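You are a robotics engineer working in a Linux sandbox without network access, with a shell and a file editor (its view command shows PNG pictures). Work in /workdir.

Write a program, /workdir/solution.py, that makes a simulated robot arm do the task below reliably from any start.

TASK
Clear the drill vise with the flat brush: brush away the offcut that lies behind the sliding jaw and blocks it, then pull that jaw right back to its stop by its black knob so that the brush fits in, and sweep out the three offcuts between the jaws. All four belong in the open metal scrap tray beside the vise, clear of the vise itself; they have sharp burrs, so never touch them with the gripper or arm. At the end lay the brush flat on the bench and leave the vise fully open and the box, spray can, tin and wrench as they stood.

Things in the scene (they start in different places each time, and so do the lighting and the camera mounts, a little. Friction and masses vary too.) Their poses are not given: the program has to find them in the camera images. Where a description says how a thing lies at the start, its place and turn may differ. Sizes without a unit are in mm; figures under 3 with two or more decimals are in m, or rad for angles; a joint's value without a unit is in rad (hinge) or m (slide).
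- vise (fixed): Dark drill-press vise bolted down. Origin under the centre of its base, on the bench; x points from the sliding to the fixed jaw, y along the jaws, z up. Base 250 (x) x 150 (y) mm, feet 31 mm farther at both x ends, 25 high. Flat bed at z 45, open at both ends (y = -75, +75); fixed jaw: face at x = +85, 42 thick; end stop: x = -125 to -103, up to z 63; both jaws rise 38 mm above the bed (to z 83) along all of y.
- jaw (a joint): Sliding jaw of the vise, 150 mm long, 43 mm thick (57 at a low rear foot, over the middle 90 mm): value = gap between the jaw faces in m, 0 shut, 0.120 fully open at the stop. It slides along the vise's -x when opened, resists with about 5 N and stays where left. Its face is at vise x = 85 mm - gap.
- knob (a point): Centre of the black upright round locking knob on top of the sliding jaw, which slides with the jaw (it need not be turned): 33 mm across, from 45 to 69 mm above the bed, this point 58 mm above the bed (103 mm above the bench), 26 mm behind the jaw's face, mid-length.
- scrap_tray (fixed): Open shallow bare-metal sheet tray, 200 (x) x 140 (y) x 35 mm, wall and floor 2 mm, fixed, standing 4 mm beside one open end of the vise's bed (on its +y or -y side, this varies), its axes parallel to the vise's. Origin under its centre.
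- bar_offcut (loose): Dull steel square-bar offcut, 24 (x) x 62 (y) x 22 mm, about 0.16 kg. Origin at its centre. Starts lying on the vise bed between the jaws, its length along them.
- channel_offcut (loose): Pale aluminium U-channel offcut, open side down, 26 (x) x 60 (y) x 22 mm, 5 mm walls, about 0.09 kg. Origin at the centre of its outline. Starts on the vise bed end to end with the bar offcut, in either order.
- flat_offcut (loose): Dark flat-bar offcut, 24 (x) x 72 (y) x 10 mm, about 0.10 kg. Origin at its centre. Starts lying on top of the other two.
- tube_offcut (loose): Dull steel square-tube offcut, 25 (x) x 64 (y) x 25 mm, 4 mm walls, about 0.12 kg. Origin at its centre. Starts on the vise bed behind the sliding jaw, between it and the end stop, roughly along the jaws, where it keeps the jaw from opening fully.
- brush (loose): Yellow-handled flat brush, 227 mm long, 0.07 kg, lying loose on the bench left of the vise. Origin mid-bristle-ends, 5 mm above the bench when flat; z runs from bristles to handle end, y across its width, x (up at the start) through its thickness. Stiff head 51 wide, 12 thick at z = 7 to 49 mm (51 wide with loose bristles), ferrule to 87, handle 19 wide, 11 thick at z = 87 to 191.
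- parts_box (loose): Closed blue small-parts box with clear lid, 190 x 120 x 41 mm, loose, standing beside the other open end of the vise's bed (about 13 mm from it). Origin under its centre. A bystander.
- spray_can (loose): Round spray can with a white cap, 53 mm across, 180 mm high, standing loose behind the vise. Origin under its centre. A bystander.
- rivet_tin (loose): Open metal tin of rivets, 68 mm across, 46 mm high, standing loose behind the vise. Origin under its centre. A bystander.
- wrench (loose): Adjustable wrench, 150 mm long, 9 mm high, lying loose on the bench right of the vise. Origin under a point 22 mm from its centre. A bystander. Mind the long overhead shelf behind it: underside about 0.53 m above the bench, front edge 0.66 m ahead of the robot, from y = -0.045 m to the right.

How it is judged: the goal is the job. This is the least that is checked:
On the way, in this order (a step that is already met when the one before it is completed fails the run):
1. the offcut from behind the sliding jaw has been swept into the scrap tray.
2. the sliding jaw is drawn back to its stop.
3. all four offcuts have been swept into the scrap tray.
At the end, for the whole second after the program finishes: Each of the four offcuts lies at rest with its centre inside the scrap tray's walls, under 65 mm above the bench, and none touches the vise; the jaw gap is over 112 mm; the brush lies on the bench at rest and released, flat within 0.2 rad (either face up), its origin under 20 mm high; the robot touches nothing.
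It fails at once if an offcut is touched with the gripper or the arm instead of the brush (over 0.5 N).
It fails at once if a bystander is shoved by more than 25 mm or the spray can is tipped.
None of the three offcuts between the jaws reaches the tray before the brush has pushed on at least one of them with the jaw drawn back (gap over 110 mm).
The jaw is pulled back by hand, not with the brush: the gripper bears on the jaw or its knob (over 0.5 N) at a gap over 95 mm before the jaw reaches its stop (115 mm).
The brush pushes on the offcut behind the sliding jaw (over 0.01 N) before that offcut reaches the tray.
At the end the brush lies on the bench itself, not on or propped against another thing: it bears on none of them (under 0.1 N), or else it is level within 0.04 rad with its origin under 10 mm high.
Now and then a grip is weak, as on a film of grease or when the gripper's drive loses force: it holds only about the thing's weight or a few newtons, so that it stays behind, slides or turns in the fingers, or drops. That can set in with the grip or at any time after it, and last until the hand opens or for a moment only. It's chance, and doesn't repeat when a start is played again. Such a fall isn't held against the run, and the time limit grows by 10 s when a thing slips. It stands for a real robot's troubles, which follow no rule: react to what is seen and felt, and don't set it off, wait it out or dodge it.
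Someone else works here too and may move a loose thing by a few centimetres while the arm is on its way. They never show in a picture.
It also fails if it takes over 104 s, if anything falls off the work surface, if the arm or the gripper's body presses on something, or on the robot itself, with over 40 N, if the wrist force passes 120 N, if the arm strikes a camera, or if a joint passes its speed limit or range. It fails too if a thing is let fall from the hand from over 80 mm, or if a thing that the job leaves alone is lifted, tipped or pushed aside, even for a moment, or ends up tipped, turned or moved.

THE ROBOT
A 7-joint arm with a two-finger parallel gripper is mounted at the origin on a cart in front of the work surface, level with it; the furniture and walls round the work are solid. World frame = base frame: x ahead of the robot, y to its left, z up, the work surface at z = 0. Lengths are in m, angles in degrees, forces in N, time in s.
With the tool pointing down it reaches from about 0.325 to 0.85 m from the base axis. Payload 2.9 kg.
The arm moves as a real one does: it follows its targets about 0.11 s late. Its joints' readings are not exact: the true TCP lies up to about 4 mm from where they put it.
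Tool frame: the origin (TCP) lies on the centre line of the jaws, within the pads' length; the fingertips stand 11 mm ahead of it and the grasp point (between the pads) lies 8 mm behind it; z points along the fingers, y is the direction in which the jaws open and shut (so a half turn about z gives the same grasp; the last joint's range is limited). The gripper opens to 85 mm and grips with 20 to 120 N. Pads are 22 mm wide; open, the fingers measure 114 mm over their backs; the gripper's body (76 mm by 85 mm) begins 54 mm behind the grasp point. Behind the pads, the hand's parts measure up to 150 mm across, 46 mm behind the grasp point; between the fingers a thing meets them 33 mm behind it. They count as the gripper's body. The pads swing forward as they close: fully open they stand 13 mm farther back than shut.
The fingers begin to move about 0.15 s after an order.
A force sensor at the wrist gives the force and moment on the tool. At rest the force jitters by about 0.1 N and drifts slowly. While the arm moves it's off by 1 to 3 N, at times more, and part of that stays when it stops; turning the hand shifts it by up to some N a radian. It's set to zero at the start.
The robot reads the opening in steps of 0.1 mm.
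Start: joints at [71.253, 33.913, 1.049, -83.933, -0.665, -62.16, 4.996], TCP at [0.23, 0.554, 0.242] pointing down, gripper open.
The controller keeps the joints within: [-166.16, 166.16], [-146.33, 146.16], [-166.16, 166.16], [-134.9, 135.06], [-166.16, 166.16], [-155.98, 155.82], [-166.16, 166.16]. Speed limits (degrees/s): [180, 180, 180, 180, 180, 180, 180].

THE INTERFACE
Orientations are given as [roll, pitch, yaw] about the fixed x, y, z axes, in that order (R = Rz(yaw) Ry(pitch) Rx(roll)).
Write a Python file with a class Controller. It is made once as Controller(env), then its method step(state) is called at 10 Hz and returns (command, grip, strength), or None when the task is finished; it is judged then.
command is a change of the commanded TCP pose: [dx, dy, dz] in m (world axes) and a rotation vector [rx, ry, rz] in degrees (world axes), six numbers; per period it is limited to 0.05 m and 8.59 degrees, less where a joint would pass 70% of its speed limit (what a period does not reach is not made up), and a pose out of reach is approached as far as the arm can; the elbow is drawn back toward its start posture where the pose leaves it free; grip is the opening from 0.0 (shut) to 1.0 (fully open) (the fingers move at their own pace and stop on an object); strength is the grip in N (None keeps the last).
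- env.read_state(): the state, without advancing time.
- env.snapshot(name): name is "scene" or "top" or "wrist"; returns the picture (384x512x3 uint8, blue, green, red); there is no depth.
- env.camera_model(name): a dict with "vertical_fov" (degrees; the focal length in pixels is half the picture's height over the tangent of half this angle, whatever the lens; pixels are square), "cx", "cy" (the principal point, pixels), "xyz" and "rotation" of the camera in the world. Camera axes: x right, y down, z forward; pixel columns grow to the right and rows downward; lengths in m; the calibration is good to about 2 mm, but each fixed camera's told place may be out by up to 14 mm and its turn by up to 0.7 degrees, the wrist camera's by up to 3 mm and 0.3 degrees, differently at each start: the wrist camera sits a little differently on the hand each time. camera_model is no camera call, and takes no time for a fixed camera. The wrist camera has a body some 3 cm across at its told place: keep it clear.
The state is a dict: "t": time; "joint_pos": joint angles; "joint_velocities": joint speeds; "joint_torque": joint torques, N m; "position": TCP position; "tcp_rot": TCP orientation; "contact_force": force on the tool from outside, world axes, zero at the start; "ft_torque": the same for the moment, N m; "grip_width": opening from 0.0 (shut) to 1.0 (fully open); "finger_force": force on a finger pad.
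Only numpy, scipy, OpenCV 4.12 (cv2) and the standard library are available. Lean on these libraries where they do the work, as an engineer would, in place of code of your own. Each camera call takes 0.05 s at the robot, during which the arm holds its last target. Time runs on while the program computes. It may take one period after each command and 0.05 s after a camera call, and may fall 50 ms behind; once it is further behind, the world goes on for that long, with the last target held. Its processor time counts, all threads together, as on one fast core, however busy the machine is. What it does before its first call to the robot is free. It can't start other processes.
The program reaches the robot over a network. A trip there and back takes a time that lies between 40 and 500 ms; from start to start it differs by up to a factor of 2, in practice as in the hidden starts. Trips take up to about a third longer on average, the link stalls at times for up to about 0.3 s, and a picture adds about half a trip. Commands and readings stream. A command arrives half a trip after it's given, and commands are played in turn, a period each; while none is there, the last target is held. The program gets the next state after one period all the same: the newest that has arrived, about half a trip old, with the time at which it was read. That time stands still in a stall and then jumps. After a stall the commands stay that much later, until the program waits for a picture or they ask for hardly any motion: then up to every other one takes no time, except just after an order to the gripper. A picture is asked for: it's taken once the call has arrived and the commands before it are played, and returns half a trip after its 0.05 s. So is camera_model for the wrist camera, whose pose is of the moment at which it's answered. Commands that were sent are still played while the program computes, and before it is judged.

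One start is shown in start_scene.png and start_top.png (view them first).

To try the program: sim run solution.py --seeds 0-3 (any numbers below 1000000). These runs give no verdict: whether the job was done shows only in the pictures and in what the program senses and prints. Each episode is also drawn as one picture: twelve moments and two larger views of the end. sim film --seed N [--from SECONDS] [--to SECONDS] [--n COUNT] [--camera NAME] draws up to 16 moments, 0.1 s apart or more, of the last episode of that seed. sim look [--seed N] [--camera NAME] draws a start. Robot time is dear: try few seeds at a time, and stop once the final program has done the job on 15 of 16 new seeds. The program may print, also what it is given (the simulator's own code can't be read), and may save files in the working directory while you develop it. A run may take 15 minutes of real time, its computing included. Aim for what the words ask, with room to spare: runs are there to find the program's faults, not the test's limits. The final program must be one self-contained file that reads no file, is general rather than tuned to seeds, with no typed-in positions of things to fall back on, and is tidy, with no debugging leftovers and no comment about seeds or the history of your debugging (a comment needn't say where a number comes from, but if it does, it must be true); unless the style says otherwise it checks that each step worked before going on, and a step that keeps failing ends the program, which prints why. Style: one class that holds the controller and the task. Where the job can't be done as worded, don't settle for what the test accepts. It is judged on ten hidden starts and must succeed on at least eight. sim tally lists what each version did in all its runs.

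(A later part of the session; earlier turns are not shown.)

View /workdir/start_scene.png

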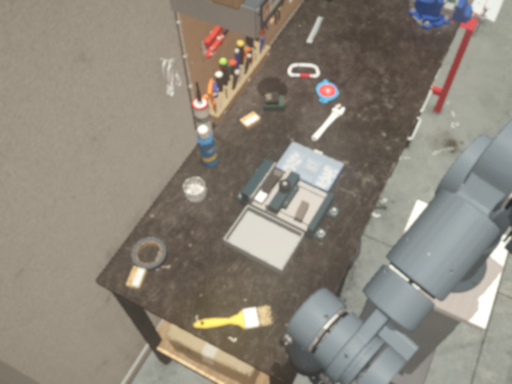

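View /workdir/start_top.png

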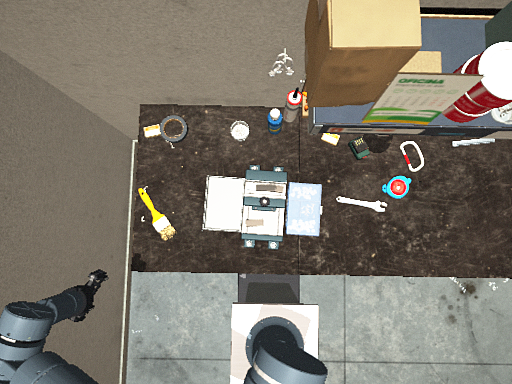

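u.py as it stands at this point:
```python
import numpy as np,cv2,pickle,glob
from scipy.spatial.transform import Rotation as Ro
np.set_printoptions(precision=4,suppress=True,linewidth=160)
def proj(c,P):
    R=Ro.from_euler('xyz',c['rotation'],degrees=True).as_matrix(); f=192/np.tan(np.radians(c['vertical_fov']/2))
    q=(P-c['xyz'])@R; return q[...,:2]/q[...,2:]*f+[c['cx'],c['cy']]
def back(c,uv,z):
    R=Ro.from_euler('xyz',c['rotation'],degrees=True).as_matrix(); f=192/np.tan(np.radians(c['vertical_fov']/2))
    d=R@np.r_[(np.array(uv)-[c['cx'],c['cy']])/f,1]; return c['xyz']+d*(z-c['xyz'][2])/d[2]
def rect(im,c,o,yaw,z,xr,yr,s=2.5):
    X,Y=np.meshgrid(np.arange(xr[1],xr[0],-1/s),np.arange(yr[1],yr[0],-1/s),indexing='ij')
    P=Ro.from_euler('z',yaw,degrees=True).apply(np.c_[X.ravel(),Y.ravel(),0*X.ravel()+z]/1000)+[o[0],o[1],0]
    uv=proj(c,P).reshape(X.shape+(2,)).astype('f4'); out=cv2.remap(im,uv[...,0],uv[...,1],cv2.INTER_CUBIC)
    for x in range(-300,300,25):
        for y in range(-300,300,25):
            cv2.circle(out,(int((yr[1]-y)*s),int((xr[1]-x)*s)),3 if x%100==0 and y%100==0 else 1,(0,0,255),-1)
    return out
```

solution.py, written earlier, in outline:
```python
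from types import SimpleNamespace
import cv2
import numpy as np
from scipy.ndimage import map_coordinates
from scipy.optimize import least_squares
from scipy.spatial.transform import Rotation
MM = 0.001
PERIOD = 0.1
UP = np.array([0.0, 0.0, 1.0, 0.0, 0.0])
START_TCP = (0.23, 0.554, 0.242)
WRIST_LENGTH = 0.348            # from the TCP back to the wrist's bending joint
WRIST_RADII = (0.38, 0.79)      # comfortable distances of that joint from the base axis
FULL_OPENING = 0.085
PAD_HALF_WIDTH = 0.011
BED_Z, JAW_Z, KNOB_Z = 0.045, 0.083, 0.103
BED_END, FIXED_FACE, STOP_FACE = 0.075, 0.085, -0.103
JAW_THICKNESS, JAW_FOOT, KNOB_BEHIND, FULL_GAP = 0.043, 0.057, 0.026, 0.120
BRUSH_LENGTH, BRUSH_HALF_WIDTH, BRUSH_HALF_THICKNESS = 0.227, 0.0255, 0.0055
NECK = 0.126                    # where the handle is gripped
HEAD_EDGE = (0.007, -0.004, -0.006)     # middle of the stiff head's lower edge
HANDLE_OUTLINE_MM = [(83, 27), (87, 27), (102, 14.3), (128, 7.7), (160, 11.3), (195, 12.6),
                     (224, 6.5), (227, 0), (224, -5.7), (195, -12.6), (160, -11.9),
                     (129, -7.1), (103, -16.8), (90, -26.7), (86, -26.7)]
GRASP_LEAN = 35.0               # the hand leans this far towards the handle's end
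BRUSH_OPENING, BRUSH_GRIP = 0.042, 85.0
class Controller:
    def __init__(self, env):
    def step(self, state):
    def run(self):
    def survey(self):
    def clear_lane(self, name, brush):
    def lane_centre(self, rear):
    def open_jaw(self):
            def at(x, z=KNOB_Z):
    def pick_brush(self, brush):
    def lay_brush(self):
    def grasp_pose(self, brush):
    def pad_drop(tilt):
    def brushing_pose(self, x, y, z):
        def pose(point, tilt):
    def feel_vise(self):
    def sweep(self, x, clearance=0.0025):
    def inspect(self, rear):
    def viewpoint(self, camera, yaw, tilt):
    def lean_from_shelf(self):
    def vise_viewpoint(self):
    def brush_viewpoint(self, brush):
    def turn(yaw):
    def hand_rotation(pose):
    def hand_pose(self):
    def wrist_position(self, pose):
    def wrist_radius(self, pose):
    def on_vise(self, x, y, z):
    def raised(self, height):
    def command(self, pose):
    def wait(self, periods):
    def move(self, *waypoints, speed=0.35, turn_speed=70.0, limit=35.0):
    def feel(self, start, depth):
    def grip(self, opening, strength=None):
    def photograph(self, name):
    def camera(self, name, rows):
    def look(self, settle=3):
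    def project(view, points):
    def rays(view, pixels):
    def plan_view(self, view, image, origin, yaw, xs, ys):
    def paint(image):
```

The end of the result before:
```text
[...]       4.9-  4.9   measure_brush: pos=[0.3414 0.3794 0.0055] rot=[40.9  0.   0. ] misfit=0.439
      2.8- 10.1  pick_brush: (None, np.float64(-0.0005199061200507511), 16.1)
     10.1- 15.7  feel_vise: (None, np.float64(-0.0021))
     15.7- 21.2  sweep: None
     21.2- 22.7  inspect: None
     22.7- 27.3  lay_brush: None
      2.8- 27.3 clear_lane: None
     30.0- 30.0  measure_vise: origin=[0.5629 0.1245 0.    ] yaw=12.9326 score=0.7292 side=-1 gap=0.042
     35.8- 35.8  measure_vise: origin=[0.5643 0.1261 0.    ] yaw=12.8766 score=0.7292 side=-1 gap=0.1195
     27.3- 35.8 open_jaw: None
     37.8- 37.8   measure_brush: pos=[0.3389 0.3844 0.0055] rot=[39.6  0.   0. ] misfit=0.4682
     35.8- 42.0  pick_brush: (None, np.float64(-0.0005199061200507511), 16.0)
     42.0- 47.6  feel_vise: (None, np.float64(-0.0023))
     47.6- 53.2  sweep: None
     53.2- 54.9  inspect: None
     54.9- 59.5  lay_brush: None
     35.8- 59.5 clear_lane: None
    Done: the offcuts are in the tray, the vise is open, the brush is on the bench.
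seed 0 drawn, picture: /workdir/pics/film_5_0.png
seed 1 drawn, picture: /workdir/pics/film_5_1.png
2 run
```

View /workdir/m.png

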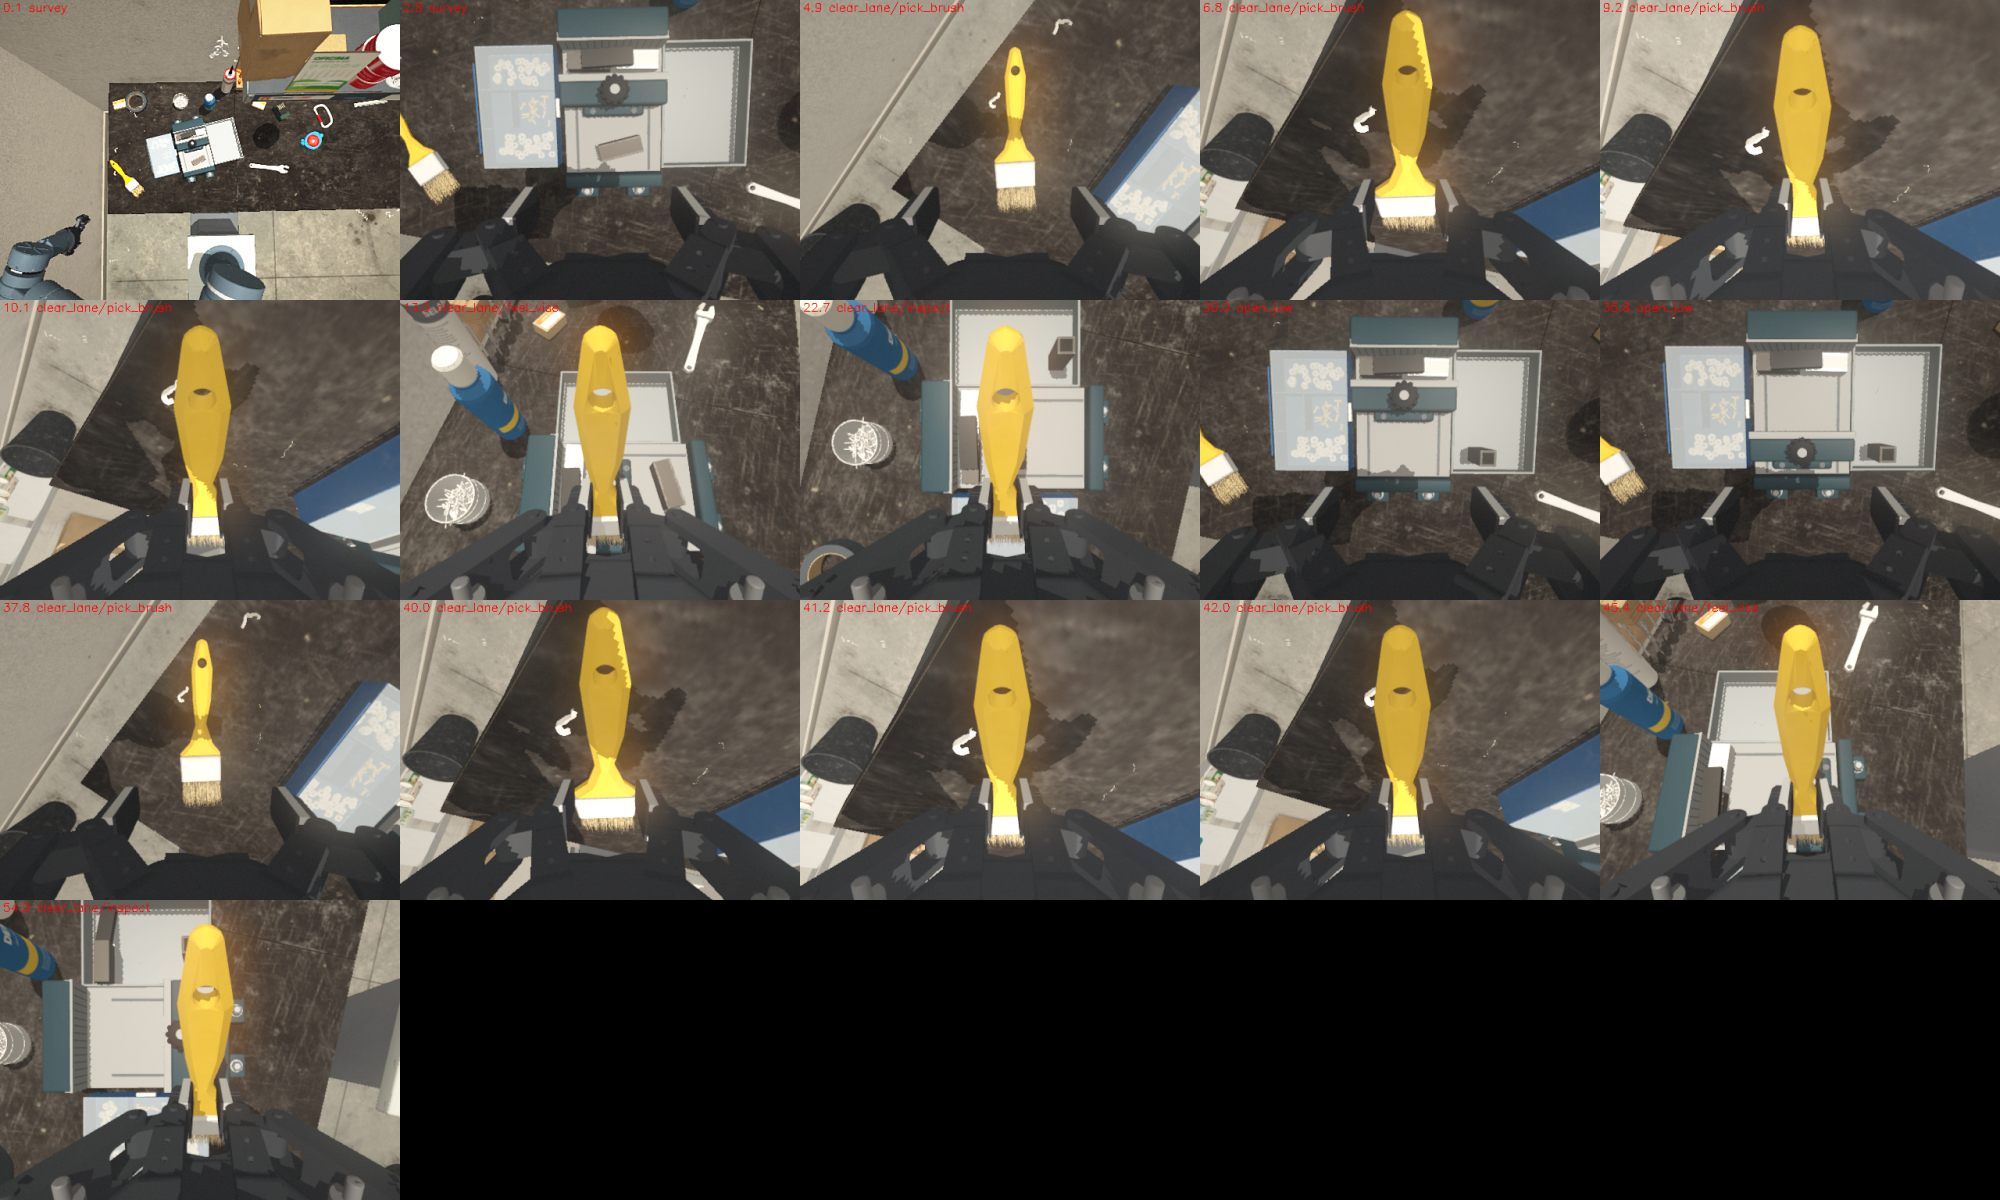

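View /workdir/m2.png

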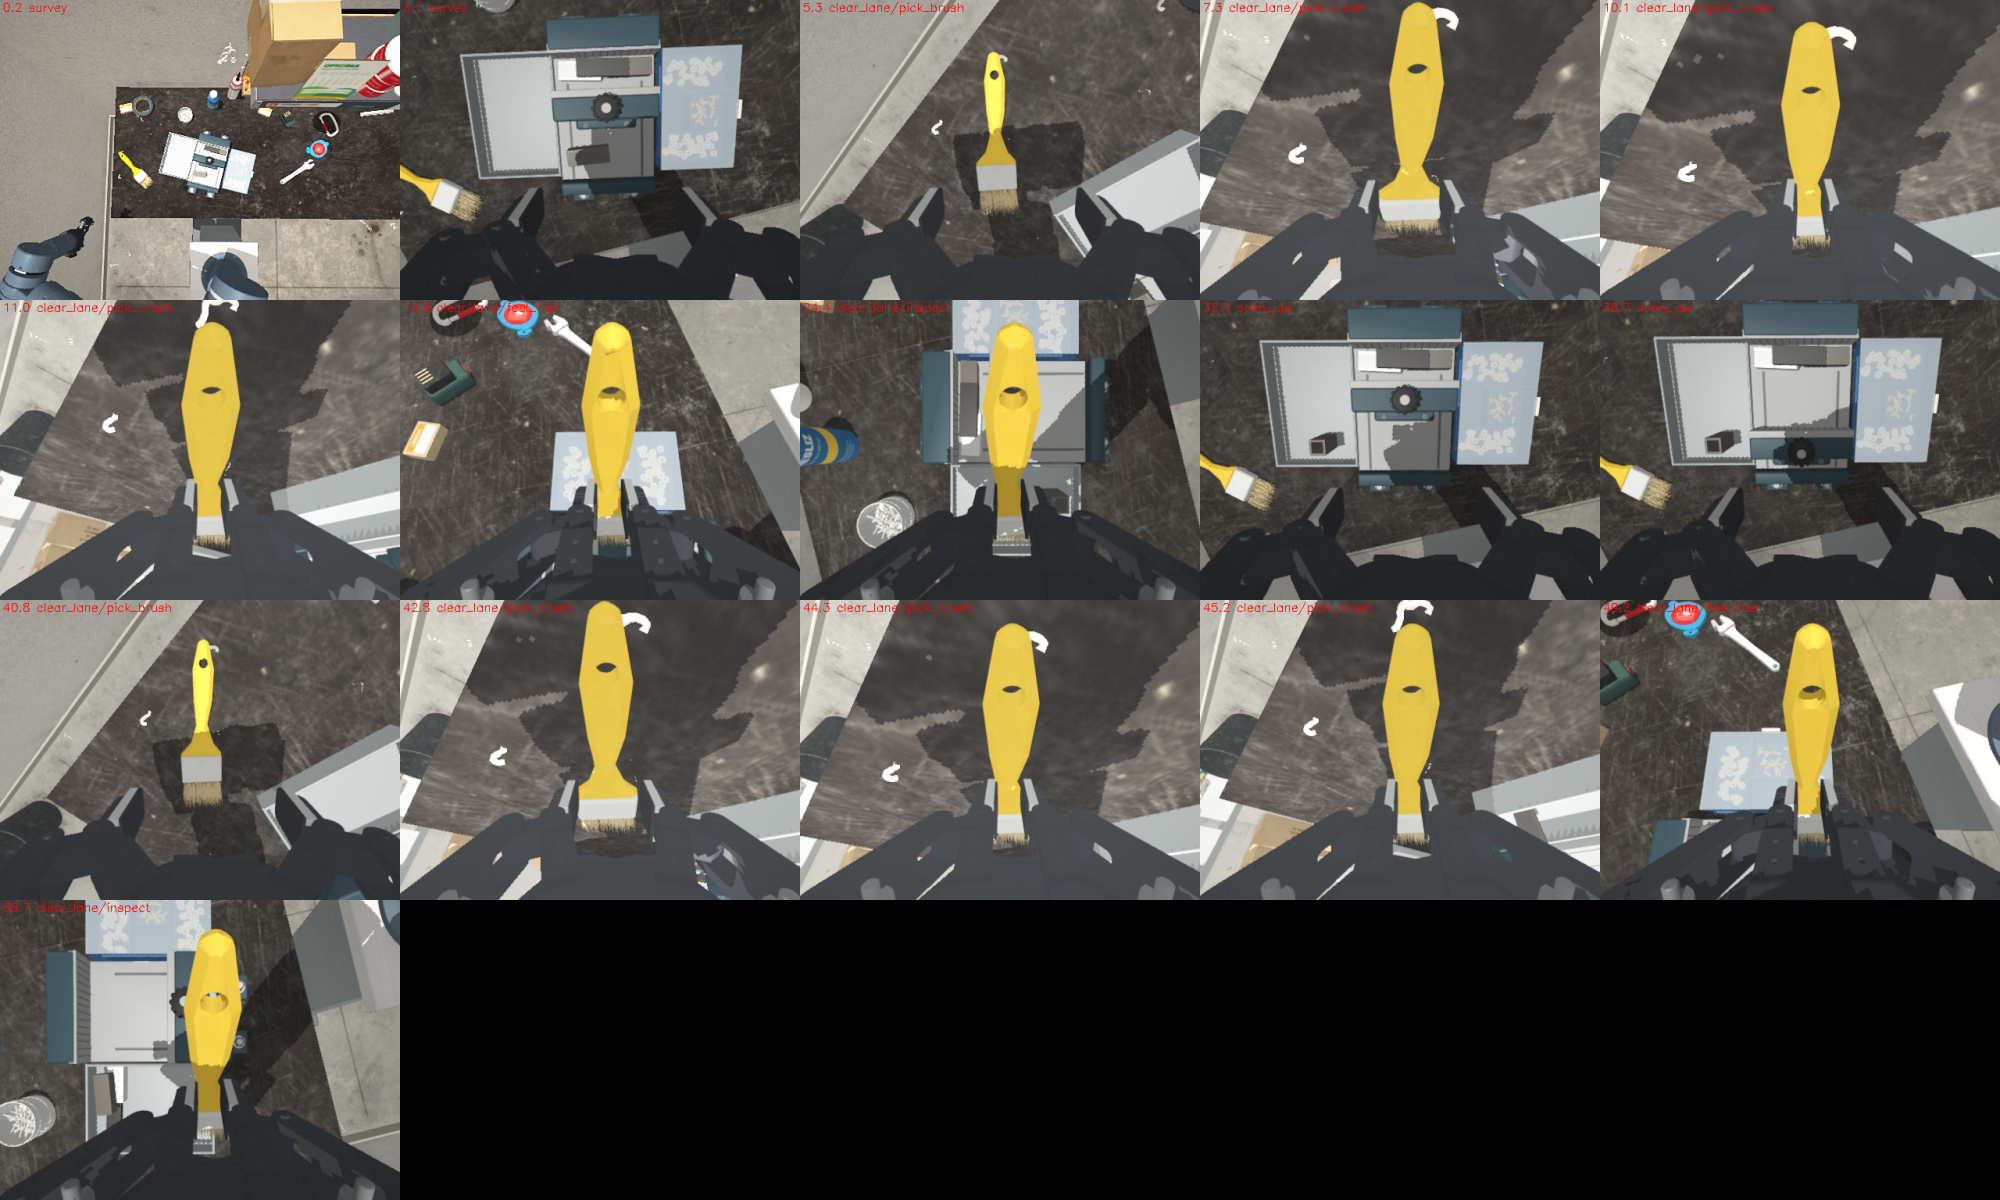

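```bash
cd /workdir; cat > plot.py <<'E'
import sys
from u import *
import matplotlib; matplotlib.use('Agg'); import matplotlib.pyplot as plt
E
python3 plot.py; cat > fl.py <<'E'
import sys
from u import *
f=sorted(glob.glob('d/run*'))[int(sys.argv[1])]
log,vs=pickle.load(open(f,'rb'))
t0,t1=float(sys.argv[2]),float(sys.argv[3]); thr=float(sys.argv[4]) if len(sys.argv)>4 else 0
for s,tg,tag in log:
    if t0<=s['t']<=t1 and np.linalg.norm(s['contact_force'])>=thr: print('%.2f'%s['t'],tag[-28:],(tg[:3]*1e3).round(1),(s['position']*1e3).round(1),s['contact_force'].round(1),'%.1f %.0f'%(s['grip_width']*85,s['finger_force']))
E
python3 fl.py -2 0 99 8; python3 fl.py -2 48 53.2; sim film --seed 1 --from 50 --to 53.5 --n 12 --camera scene
```

View /workdir/pics/film_5_1.png

```text
8.24 clear_lane/pick_brush/move [436.7 461.8  15.1] [436.9 461.8  12. ] [-0.8  0.9  9.4] 42.0 4
8.35 clear_lane/pick_brush/move [436.7 461.8  14.8] [436.8 461.8  11.9] [ 0.3  2.  13.6] 42.0 7
8.45 clear_lane/pick_brush/grip [436.7 461.8  14.8] [436.7 461.7  11.8] [ 4.5  7.3 17.7] 42.0 9
8.54 clear_lane/pick_brush/grip [436.7 461.8  14.8] [436.7 461.6  11.8] [ 6.6  8.1 19.8] 42.0 10
8.65 clear_lane/pick_brush/grip [436.7 461.8  14.8] [436.7 461.6  11.7] [ 5.9  8.9 21.8] 42.0 11
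8.72 clear_lane/pick_brush/grip [436.7 461.8  14.8] [436.7 461.6  11.8] [ 5.3  8.1 22.3] 40.8 11
8.82 clear_lane/pick_brush/grip [436.7 461.8  14.8] [436.6 461.   12.8] [ 3.3  6.2 36.6] 26.6 18
8.94 clear_lane/pick_brush/grip [436.7 461.8  14.8] [437.7 460.1  13.4] [ 4.3  6.9 45.2] 16.1 110
9.04 clear_lane/pick_brush/move [436.7 461.8  17.6] [437.6 460.1  13.4] [ 6.4  6.3 46.6] 16.1 110
9.36 clear_lane/pick_brush/move [436.7 461.8  26. ] [437.7 460.1  13.4] [ 5.7  5.9 43.7] 16.1 110
9.44 clear_lane/pick_brush/move [436.7 461.8  39.8] [437.6 460.1  13.4] [ 6.1  6.  42.1] 16.1 109
9.55 clear_lane/pick_brush/move [436.7 461.8  53.7] [437.6 460.1  13.5] [ 6.6  4.7 25.3] 16.1 103
15.18 clear_lane/feel_vise/move [582.1 157.7 202. ] [582.8 156.7 196.6] [-2.7 -0.   7.9] 16.1 83
15.29 clear_lane/feel_vise/move [582.1 157.7 205.8] [582.9 156.4 196.4] [-3.1 -0.6  8.8] 16.1 84
32.18 open_jaw/move [554.9 122.7 103. ] [579.9 127.5 102.1] [ 2.1 -5.4 15.8] 32.0 35
32.28 open_jaw/move [547.9 121.1 103. ] [578.3 127.1 102. ] [ 6.7  1.2 24.3] 32.0 35
32.38 open_jaw/move [540.9 119.5 103. ] [571.1 125.3 102. ] [ 5.3  2.  21.9] 32.0 35
32.49 open_jaw/move [533.9 117.9 103. ] [562.9 123.4 102.1] [ 4.6  1.5 20. ] 32.0 35
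32.59 open_jaw/move [526.8 116.3 103. ] [555.8 121.8 102.1] [ 5.2  0.8 19.1] 32.0 35
32.69 open_jaw/move [519.8 114.6 103. ] [548.8 120.1 102.1] [ 5.   0.5 19.2] 32.0 35
32.79 open_jaw/move [512.8 113.  103. ] [541.8 118.5 102.1] [ 5.   0.7 19.2] 32.0 35
32.90 open_jaw/move [509.3 112.2 103. ] [534.2 116.7 102.1] [ 5.5  0.5 18.6] 32.0 35
32.99 open_jaw/move [508.4 112.  103. ] [527.7 115.2 102.1] [ 4.6  0.2 18.2] 32.0 35
33.09 open_jaw/move [506.7 111.6 103. ] [520.6 113.5 102.1] [ 4.6 -1.2 16.7] 32.0 35
33.20 open_jaw/move [504.9 111.2 103. ] [515.1 112.2 102.1] [ 4.2 -1.1 15.8] 32.0 35
33.29 open_jaw/move [503.2 110.8 103. ] [513.5 111.8 102.1] [ 4.5 -1.  16.4] 32.0 35
33.40 open_jaw/move [501.4 110.4 103. ] [512.5 111.6 102.1] [ 4.6 -0.8 17.8] 32.0 35
33.49 open_jaw/move [500.5 110.2 103. ] [511.  111.2 102.1] [ 4.4 -0.5 18.3] 32.0 35
33.59 open_jaw [500.5 110.2 103. ] [509.1 110.8 102.1] [ 4.3 -0.6 17.8] 32.0 35
33.69 open_jaw [500.5 110.2 103. ] [507.4 110.4 102.1] [ 4.7 -0.5 17.8] 32.0 35
33.80 open_jaw [500.5 110.2 103. ] [506.  110.1 102.1] [ 4.5 -1.  17.2] 32.0 35
33.89 open_jaw/grip [500.5 110.2 103. ] [505.7 110.  102.1] [ 4.5 -1.1 16.7] 32.0 35
33.99 open_jaw/grip [500.5 110.2 103. ] [505.5 109.9 102.1] [ 4.5 -1.3 15.9] 32.0 35
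34.08 open_jaw/grip [500.5 110.2 103. ] [505.3 109.9 102.1] [ 4.4 -1.  14.8] 32.0 35
41.31 clear_lane/pick_brush/move [436.  464.7  26. ] [436.3 464.5  14.5] [-1.2 -0.7  8.4] 16.0 83
41.42 clear_lane/pick_brush/move [436.  464.7  39.8] [436.3 464.5  14.4] [ 0.4  0.8 10.1] 16.0 84
41.46 clear_lane/pick_brush/move [436.  464.7  53.7] [436.3 464.4  14.4] [ 2.2  1.7 10.9] 16.0 84
47.23 clear_lane/feel_vise/move [507.2 142.  206.5] [507.8 140.6 196.9] [-2.4 -0.8  9.6] 16.0 84
48.04 clear_lane/sweep/move [555.4 176.6 216.9] [513.1 146.8 220. ] [-2.   0.6 -0.9] 16.0 83
48.13 clear_lane/sweep/move [571.5 188.2 216.5] [523.1 153.9 223.1] [-1.6  0.5 -0.2] 16.0 83
48.23 clear_lane/sweep/move [585.8 198.4 216.2] [536.3 163.4 222.9] [-1.5  1.2 -0.9] 16.0 83
48.33 clear_lane/sweep/move [596.5 206.1 215.9] [550.3 173.5 222.1] [-1.7  1.  -0.8] 16.0 83
48.44 clear_lane/sweep/move [601.9 210.  215.8] [568.9 186.6 221.1] [-2.1  1.4 -0.7] 16.0 83
48.52 clear_lane/sweep/move [603.7 211.3 215.7] [580.1 194.4 220.6] [-1.4  1.8 -0.4] 16.0 83
48.63 clear_lane/sweep/move [603.7 211.3 212.4] [594.3 204.2 219.6] [-1.8  1.8 -0.9] 16.0 83
48.74 clear_lane/sweep/move [603.7 211.3 205.7] [601.6 209.2 218.8] [-0.5  1.6 -1.2] 16.0 83
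48.83 clear_lane/sweep/move [603.7 211.3 199. ] [603.9 210.8 218.3] [-1.4  1.6 -0.6] 16.0 83
48.92 clear_lane/sweep/move [603.7 211.3 192.3] [604.1 211.2 216.5] [-1.6  1.4 -0.7] 16.0 83
49.04 clear_lane/sweep/move [603.7 211.3 185.6] [603.8 211.6 212.2] [-1.7  0.6  0.2] 16.0 83
49.13 clear_lane/sweep/move [603.7 211.3 178.9] [604.9 212.8 204.9] [-0.9  0.9 -0.3] 16.0 83
49.23 clear_lane/sweep/move [603.7 211.3 172.3] [604.1 212.1 196.2] [-1.3  1.6 -1.6] 16.0 83
49.33 clear_lane/sweep/move [603.7 211.3 165.6] [603.8 211.4 188.1] [-1.7  1.1 -1. ] 16.0 83
49.44 clear_lane/sweep/move [603.7 211.3 162.2] [604.  211.4 180.7] [-1.3  1.4 -1.1] 16.0 83
49.53 clear_lane/sweep/move [604.6 207.5 162.2] [604.  211.4 174.6] [-1.2  1.4 -0.8] 16.0 83
49.64 clear_lane/sweep/move [606.3 199.8 162.2] [603.9 211.4 167.2] [-1.9  0.7 -1.4] 16.0 83
49.73 clear_lane/sweep/move [608.  192.2 162.2] [603.6 211.1 162.7] [-1.5  1.1 -1.3] 16.0 83
49.83 clear_lane/sweep/move [609.8 184.6 162.2] [604.1 209.3 161.2] [-1.5  1.9 -0.5] 16.0 83
49.94 clear_lane/sweep/move [611.5 177.  162.2] [605.  201.9 157.9] [-1.7  1.9 -0.7] 16.0 83
50.02 clear_lane/sweep/move [613.3 169.4 162.2] [605.2 195.9 155.3] [-1.6  1.6 -1.2] 16.0 83
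50.13 clear_lane/sweep/move [615.  161.7 162.2] [607.3 188.2 156. ] [-1.8  1.6 -1.4] 16.0 83
50.22 clear_lane/sweep/move [616.8 154.1 162.2] [610.1 181.7 159.1] [-2.   3.2 -0.9] 16.0 83
50.34 clear_lane/sweep/move [618.5 146.5 162.2] [613.2 171.4 161.9] [-1.9  2.8 -0.7] 16.0 83
50.43 clear_lane/sweep/move [620.2 138.9 162.2] [614.7 164.2 162.2] [-1.6  2.4 -0.2] 16.0 83
50.53 clear_lane/sweep/move [622.  131.3 162.2] [616.5 156.4 162.2] [-1.3  2.  -0.8] 16.0 83
50.62 clear_lane/sweep/move [623.7 123.7 162.2] [618.1 149.3 162.2] [-1.2  2.2 -0.6] 16.0 83
50.72 clear_lane/sweep/move [625.5 116.  162.2] [619.7 142.2 162.3] [-1.8  2.2 -0.7] 16.0 83
50.83 clear_lane/sweep/move [627.2 108.4 162.2] [621.8 133.3 162.5] [-1.6  2.2 -0.4] 16.0 83
50.93 clear_lane/sweep/move [628.9 100.8 162.2] [623.6 125.7 162.5] [-1.1  2.6 -0.2] 16.0 83
51.04 clear_lane/sweep/move [630.7  93.2 162.2] [625.4 117.4 162.5] [-2.1  2.  -0.4] 16.0 83
51.14 clear_lane/sweep/move [632.4  85.6 162.2] [627.2 109.7 162.6] [-2.3  1.8 -1.1] 15.8 85
51.23 clear_lane/sweep/move [634.2  77.9 162.2] [628.6 103.3 162.6] [-1.7  2.3 -1.2] 15.8 86
51.34 clear_lane/sweep/move [635.9  70.3 162.2] [630.7  94.5 162.5] [-1.5  2.2 -0.7] 15.7 87
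51.42 clear_lane/sweep/move [637.7  62.7 162.2] [632.   88.8 162.6] [-1.2  2.1 -0.3] 15.7 87
51.53 clear_lane/sweep/move [639.4  55.1 162.2] [634.   79.9 162.6] [-1.   1.1 -0.4] 15.7 87
51.63 clear_lane/sweep/move [641.1  47.5 162.2] [635.7  72.2 162.6] [-1.3  1.4 -0.6] 15.7 87
51.74 clear_lane/sweep/move [642.9  39.8 162.2] [637.6  63.8 162.6] [-1.6  1.7 -0.8] 15.7 87
51.83 clear_lane/sweep/move [644.6  32.2 162.2] [639.2  57.  162.5] [-1.5  1.5 -0.1] 15.7 86
51.93 clear_lane/sweep/move [646.4  24.6 162.2] [641.   49.4 162.5] [-2.   1.3 -1. ] 15.7 86
52.03 clear_lane/sweep/move [648.1  17.  162.2] [642.7  41.8 162.5] [-2.2  1.5 -0.5] 15.7 86
52.14 clear_lane/sweep/move [649.8   9.4 162.2] [644.6  33.6 162.5] [-1.9  1.7 -0.7] 15.7 86
52.23 clear_lane/sweep/move [650.7   5.6 162.2] [646.2  26.8 162.5] [-1.5  1.5 -1. ] 15.7 86
52.33 clear_lane/sweep/move [650.7   5.6 164.1] [647.9  18.9 162.6] [-1.6  1.5 -0.8] 15.7 86
52.44 clear_lane/sweep/move [650.7   5.6 169.8] [649.7  10.7 162.6] [-1.9  1.8 -1. ] 15.7 86
52.53 clear_lane/sweep/move [650.7   5.6 181.1] [650.5   5.7 162.7] [-1.3  0.8 -0.7] 15.7 86
52.63 clear_lane/sweep/move [650.7   5.6 196.2] [650.8   5.  163.5] [-1.8  0.6 -0.8] 15.7 86
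52.73 clear_lane/sweep/move [650.7   5.6 213.2] [651.9   6.  166.8] [-2.   1.6 -1.3] 15.7 86
52.83 clear_lane/sweep/move [650.7   5.6 228.3] [649.7   4.2 176. ] [-1.4  2.2 -1.9] 15.7 86
52.92 clear_lane/sweep/move [650.7   5.6 239.7] [648.5   2.5 189. ] [-2.1  1.9 -1.5] 15.7 86
53.03 clear_lane/sweep/move [650.7   5.6 245.3] [651.5   1.5 212.2] [-1.9  1.9 -0.8] 15.7 86
53.13 clear_lane/sweep/move [650.7   5.6 247.2] [651.9   3.2 228.3] [-1.8  2.3 -0.3] 15.7 86
picture: /workdir/pics/part_0_1.png
Traceback (most recent call last):
  File "/workdir/plot.py", line 3, in <module>
    import matplotlib; matplotlib.use('Agg'); import matplotlib.pyplot as plt
    ^^^^^^^^^^^^^^^^^
ModuleNotFoundError: No module named 'matplotlib'
```

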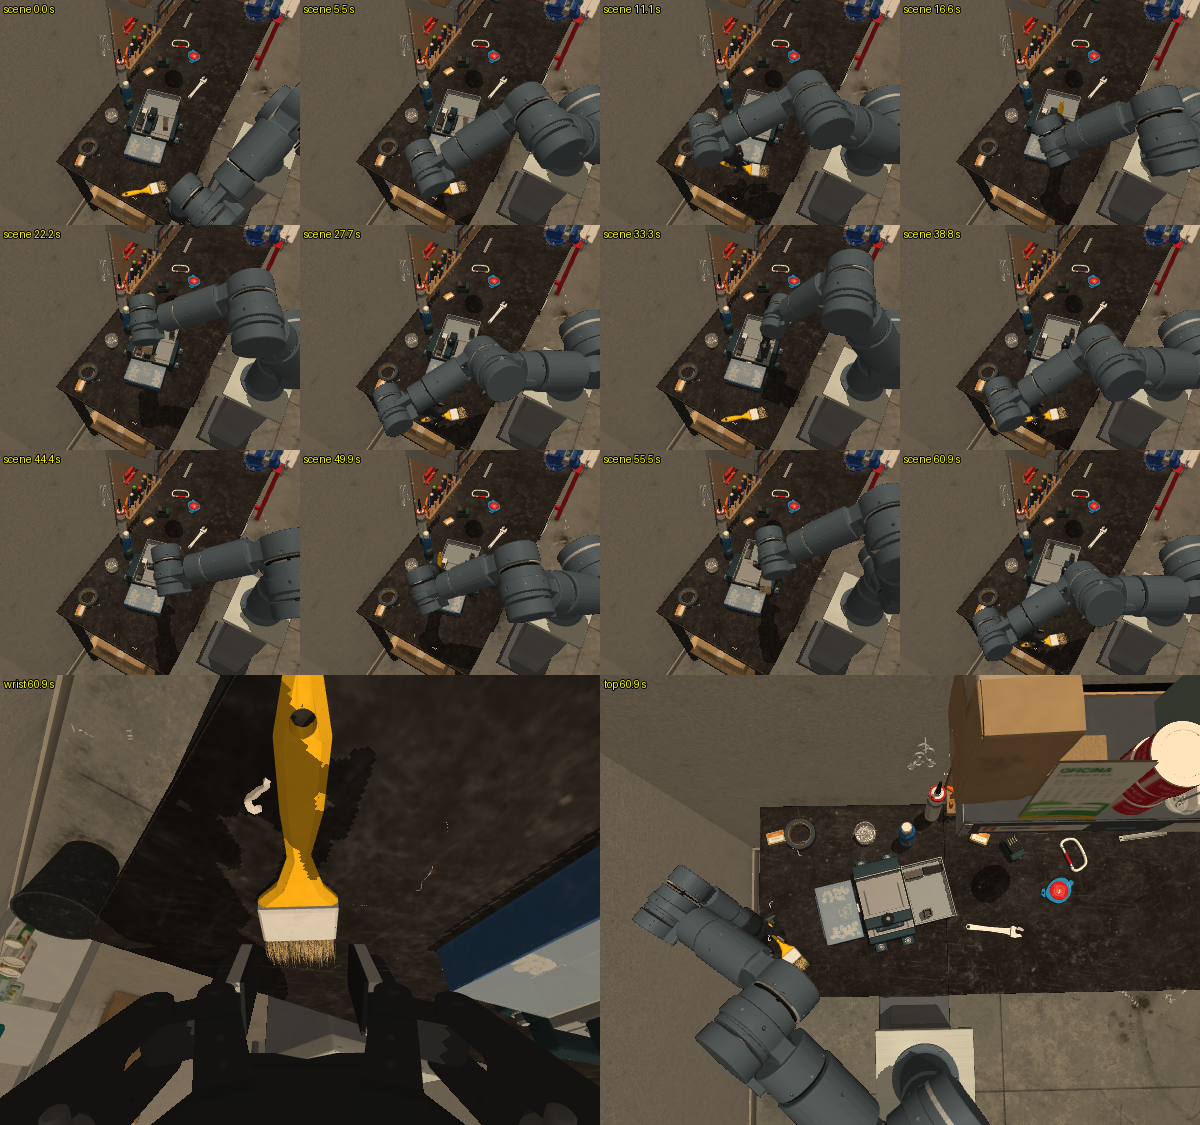

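```bash
cd /workdir; rm plot.py; python3 fl.py -1 52 55.5; cat > z.py <<'E'
import sys
from u import *
import solution as S
C=S.Controller(None);rows=[]
for k in sys.argv[1:]:
    log,vs=pickle.load(open(sorted(glob.glob('d/run*'))[int(k)],'rb'));r=[]
    for v in vs:
        if 'inspect' in v['tag'] or 'open_jaw' in v['tag']:
            C.vise=v['vise'];r.append(C.plan_view(v['view'],v['view'].image,C.on_vise(0,0,.045),C.vise.yaw,np.arange(.12,-.13,-.0005),C.vise.side*np.arange(-.1,.15,.0005)))
    rows.append(np.hstack((r+[r[0]*0]*4)[:4]))
cv2.imwrite('m.png',np.vstack(rows))
E
python3 z.py -2 -1
```

View /workdir/m.png

```text
52.00 clear_lane/sweep/move [510.2 -35.5 216.6] [450.9   9.3 218.9] [-0.6 -2.5  0.3] 15.5 83
52.11 clear_lane/sweep/move [524.3 -46.  216.3] [460.8   3.4 221.3] [-0.9 -1.7  0.3] 15.5 83
52.19 clear_lane/sweep/move [534.9 -53.9 216. ] [471.8  -4.4 222.1] [-0.2 -2.1  0.4] 15.5 83
52.28 clear_lane/sweep/move [540.2 -57.8 215.8] [484.8 -14.8 220.9] [-0.6 -2.5  0.3] 15.5 83
52.40 clear_lane/sweep/move [542.  -59.1 215.8] [502.9 -29.2 220. ] [-0.3 -2.7  0.3] 15.5 83
52.50 clear_lane/sweep/move [542.  -59.1 212.4] [517.9 -40.9 219.5] [-0.  -3.6  0.5] 15.5 83
52.57 clear_lane/sweep/move [542.  -59.1 205.8] [526.5 -47.8 219.1] [ 0.  -3.6  0.7] 15.5 83
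52.67 clear_lane/sweep/move [542.  -59.1 199.1] [536.1 -55.5 218.3] [ 0.9 -3.   0.1] 15.5 83
52.80 clear_lane/sweep/move [542.  -59.1 192.4] [541.2 -59.  216.6] [-0.1 -2.6 -0. ] 15.5 83
52.90 clear_lane/sweep/move [542.  -59.1 185.7] [541.8 -59.1 215.6] [-0.5 -3.1  0.6] 15.5 83
52.98 clear_lane/sweep/move [542.  -59.1 179. ] [541.9 -58.7 213.8] [-0.3 -2.9  1.1] 15.5 83
53.09 clear_lane/sweep/move [542.  -59.1 172.3] [544.5 -57.6 206.7] [ 0.6 -2.3  0.8] 15.5 83
53.20 clear_lane/sweep/move [542.  -59.1 165.6] [543.7 -57.9 197.3] [-0.1 -2.9  0.5] 15.5 83
53.30 clear_lane/sweep/move [542.  -59.1 162.3] [542.5 -58.7 189.8] [-0.5 -2.9  0.2] 15.5 83
53.40 clear_lane/sweep/move [542.9 -55.3 162.3] [542.5 -58.9 182.9] [-0.5 -2.7  0.4] 15.5 83
53.47 clear_lane/sweep/move [544.8 -47.8 162.3] [542.5 -58.9 178.5] [-0.7 -2.7  1.3] 15.5 83
53.61 clear_lane/sweep/move [546.7 -40.2 162.3] [542.4 -59.  168.9] [-0.3 -2.7 -0.1] 15.5 83
53.70 clear_lane/sweep/move [548.6 -32.6 162.3] [541.9 -59.1 163.7] [-0.3 -2.5 -0.3] 15.5 83
53.81 clear_lane/sweep/move [550.5 -25.  162.3] [541.9 -57.8 161.5] [-0.5 -2.8 -0. ] 15.5 83
53.90 clear_lane/sweep/move [552.3 -17.4 162.3] [542.3 -55.2 160. ] [-1.  -3.1 -0.1] 15.5 83
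54.00 clear_lane/sweep/move [554.2  -9.8 162.3] [544.5 -49.2 161.3] [-1.  -3.2  0.2] 15.5 83
54.10 clear_lane/sweep/move [556.1  -2.3 162.3] [548.3 -39.4 162.2] [ 0.2 -3.3  0. ] 15.5 83
54.20 clear_lane/sweep/move [558.    5.3 162.3] [550.5 -30.9 162.7] [-0.9 -3.3  0.2] 15.5 83
54.31 clear_lane/sweep/move [559.9  12.9 162.3] [552.5 -22.1 162.9] [ 0.  -3.7  1.2] 15.5 83
54.39 clear_lane/sweep/move [561.7  20.5 162.3] [553.7 -15.  162.6] [-0.3 -2.8  0.4] 15.5 83
54.50 clear_lane/sweep/move [563.6  28.1 162.3] [555.7  -6.3 162.6] [-0.5 -3.1  0.1] 15.5 83
54.59 clear_lane/sweep/move [565.5  35.7 162.3] [557.3   0.7 162.6] [-0.8 -3.8  0.6] 15.5 83
54.67 clear_lane/sweep/move [567.4  43.3 162.3] [558.6   6.5 162.6] [-1.3 -2.8  0.4] 15.5 83
54.79 clear_lane/sweep/move [569.3  50.8 162.3] [560.9  16.  162.5] [-0.4 -3.3  0.4] 15.5 83
54.91 clear_lane/sweep/move [571.1  58.4 162.3] [563.1  24.9 162.5] [-0.4 -3.8 -0.2] 15.5 83
54.98 clear_lane/sweep/move [573.   66.  162.3] [564.3  30.  162.5] [-0.8 -3.3  0.6] 15.5 83
55.09 clear_lane/sweep/move [574.9  73.6 162.3] [566.5  38.9 162.4] [-0.8 -3.1  0.3] 15.5 83
55.21 clear_lane/sweep/move [576.8  81.2 162.3] [568.7  47.7 162.5] [ 0.  -3.1 -0. ] 15.5 83
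55.31 clear_lane/sweep/move [578.7  88.8 162.3] [570.6  55.4 162.5] [-0.5 -3.3  0.3] 15.5 83
55.39 clear_lane/sweep/move [580.5  96.4 162.3] [572.1  61.7 162.4] [-0.3 -2.8  1. ] 15.5 83
55.49 clear_lane/sweep/move [582.4 103.9 162.3] [573.9  69.3 162.4] [-0.5 -3.4  0.8] 15.5 83
```

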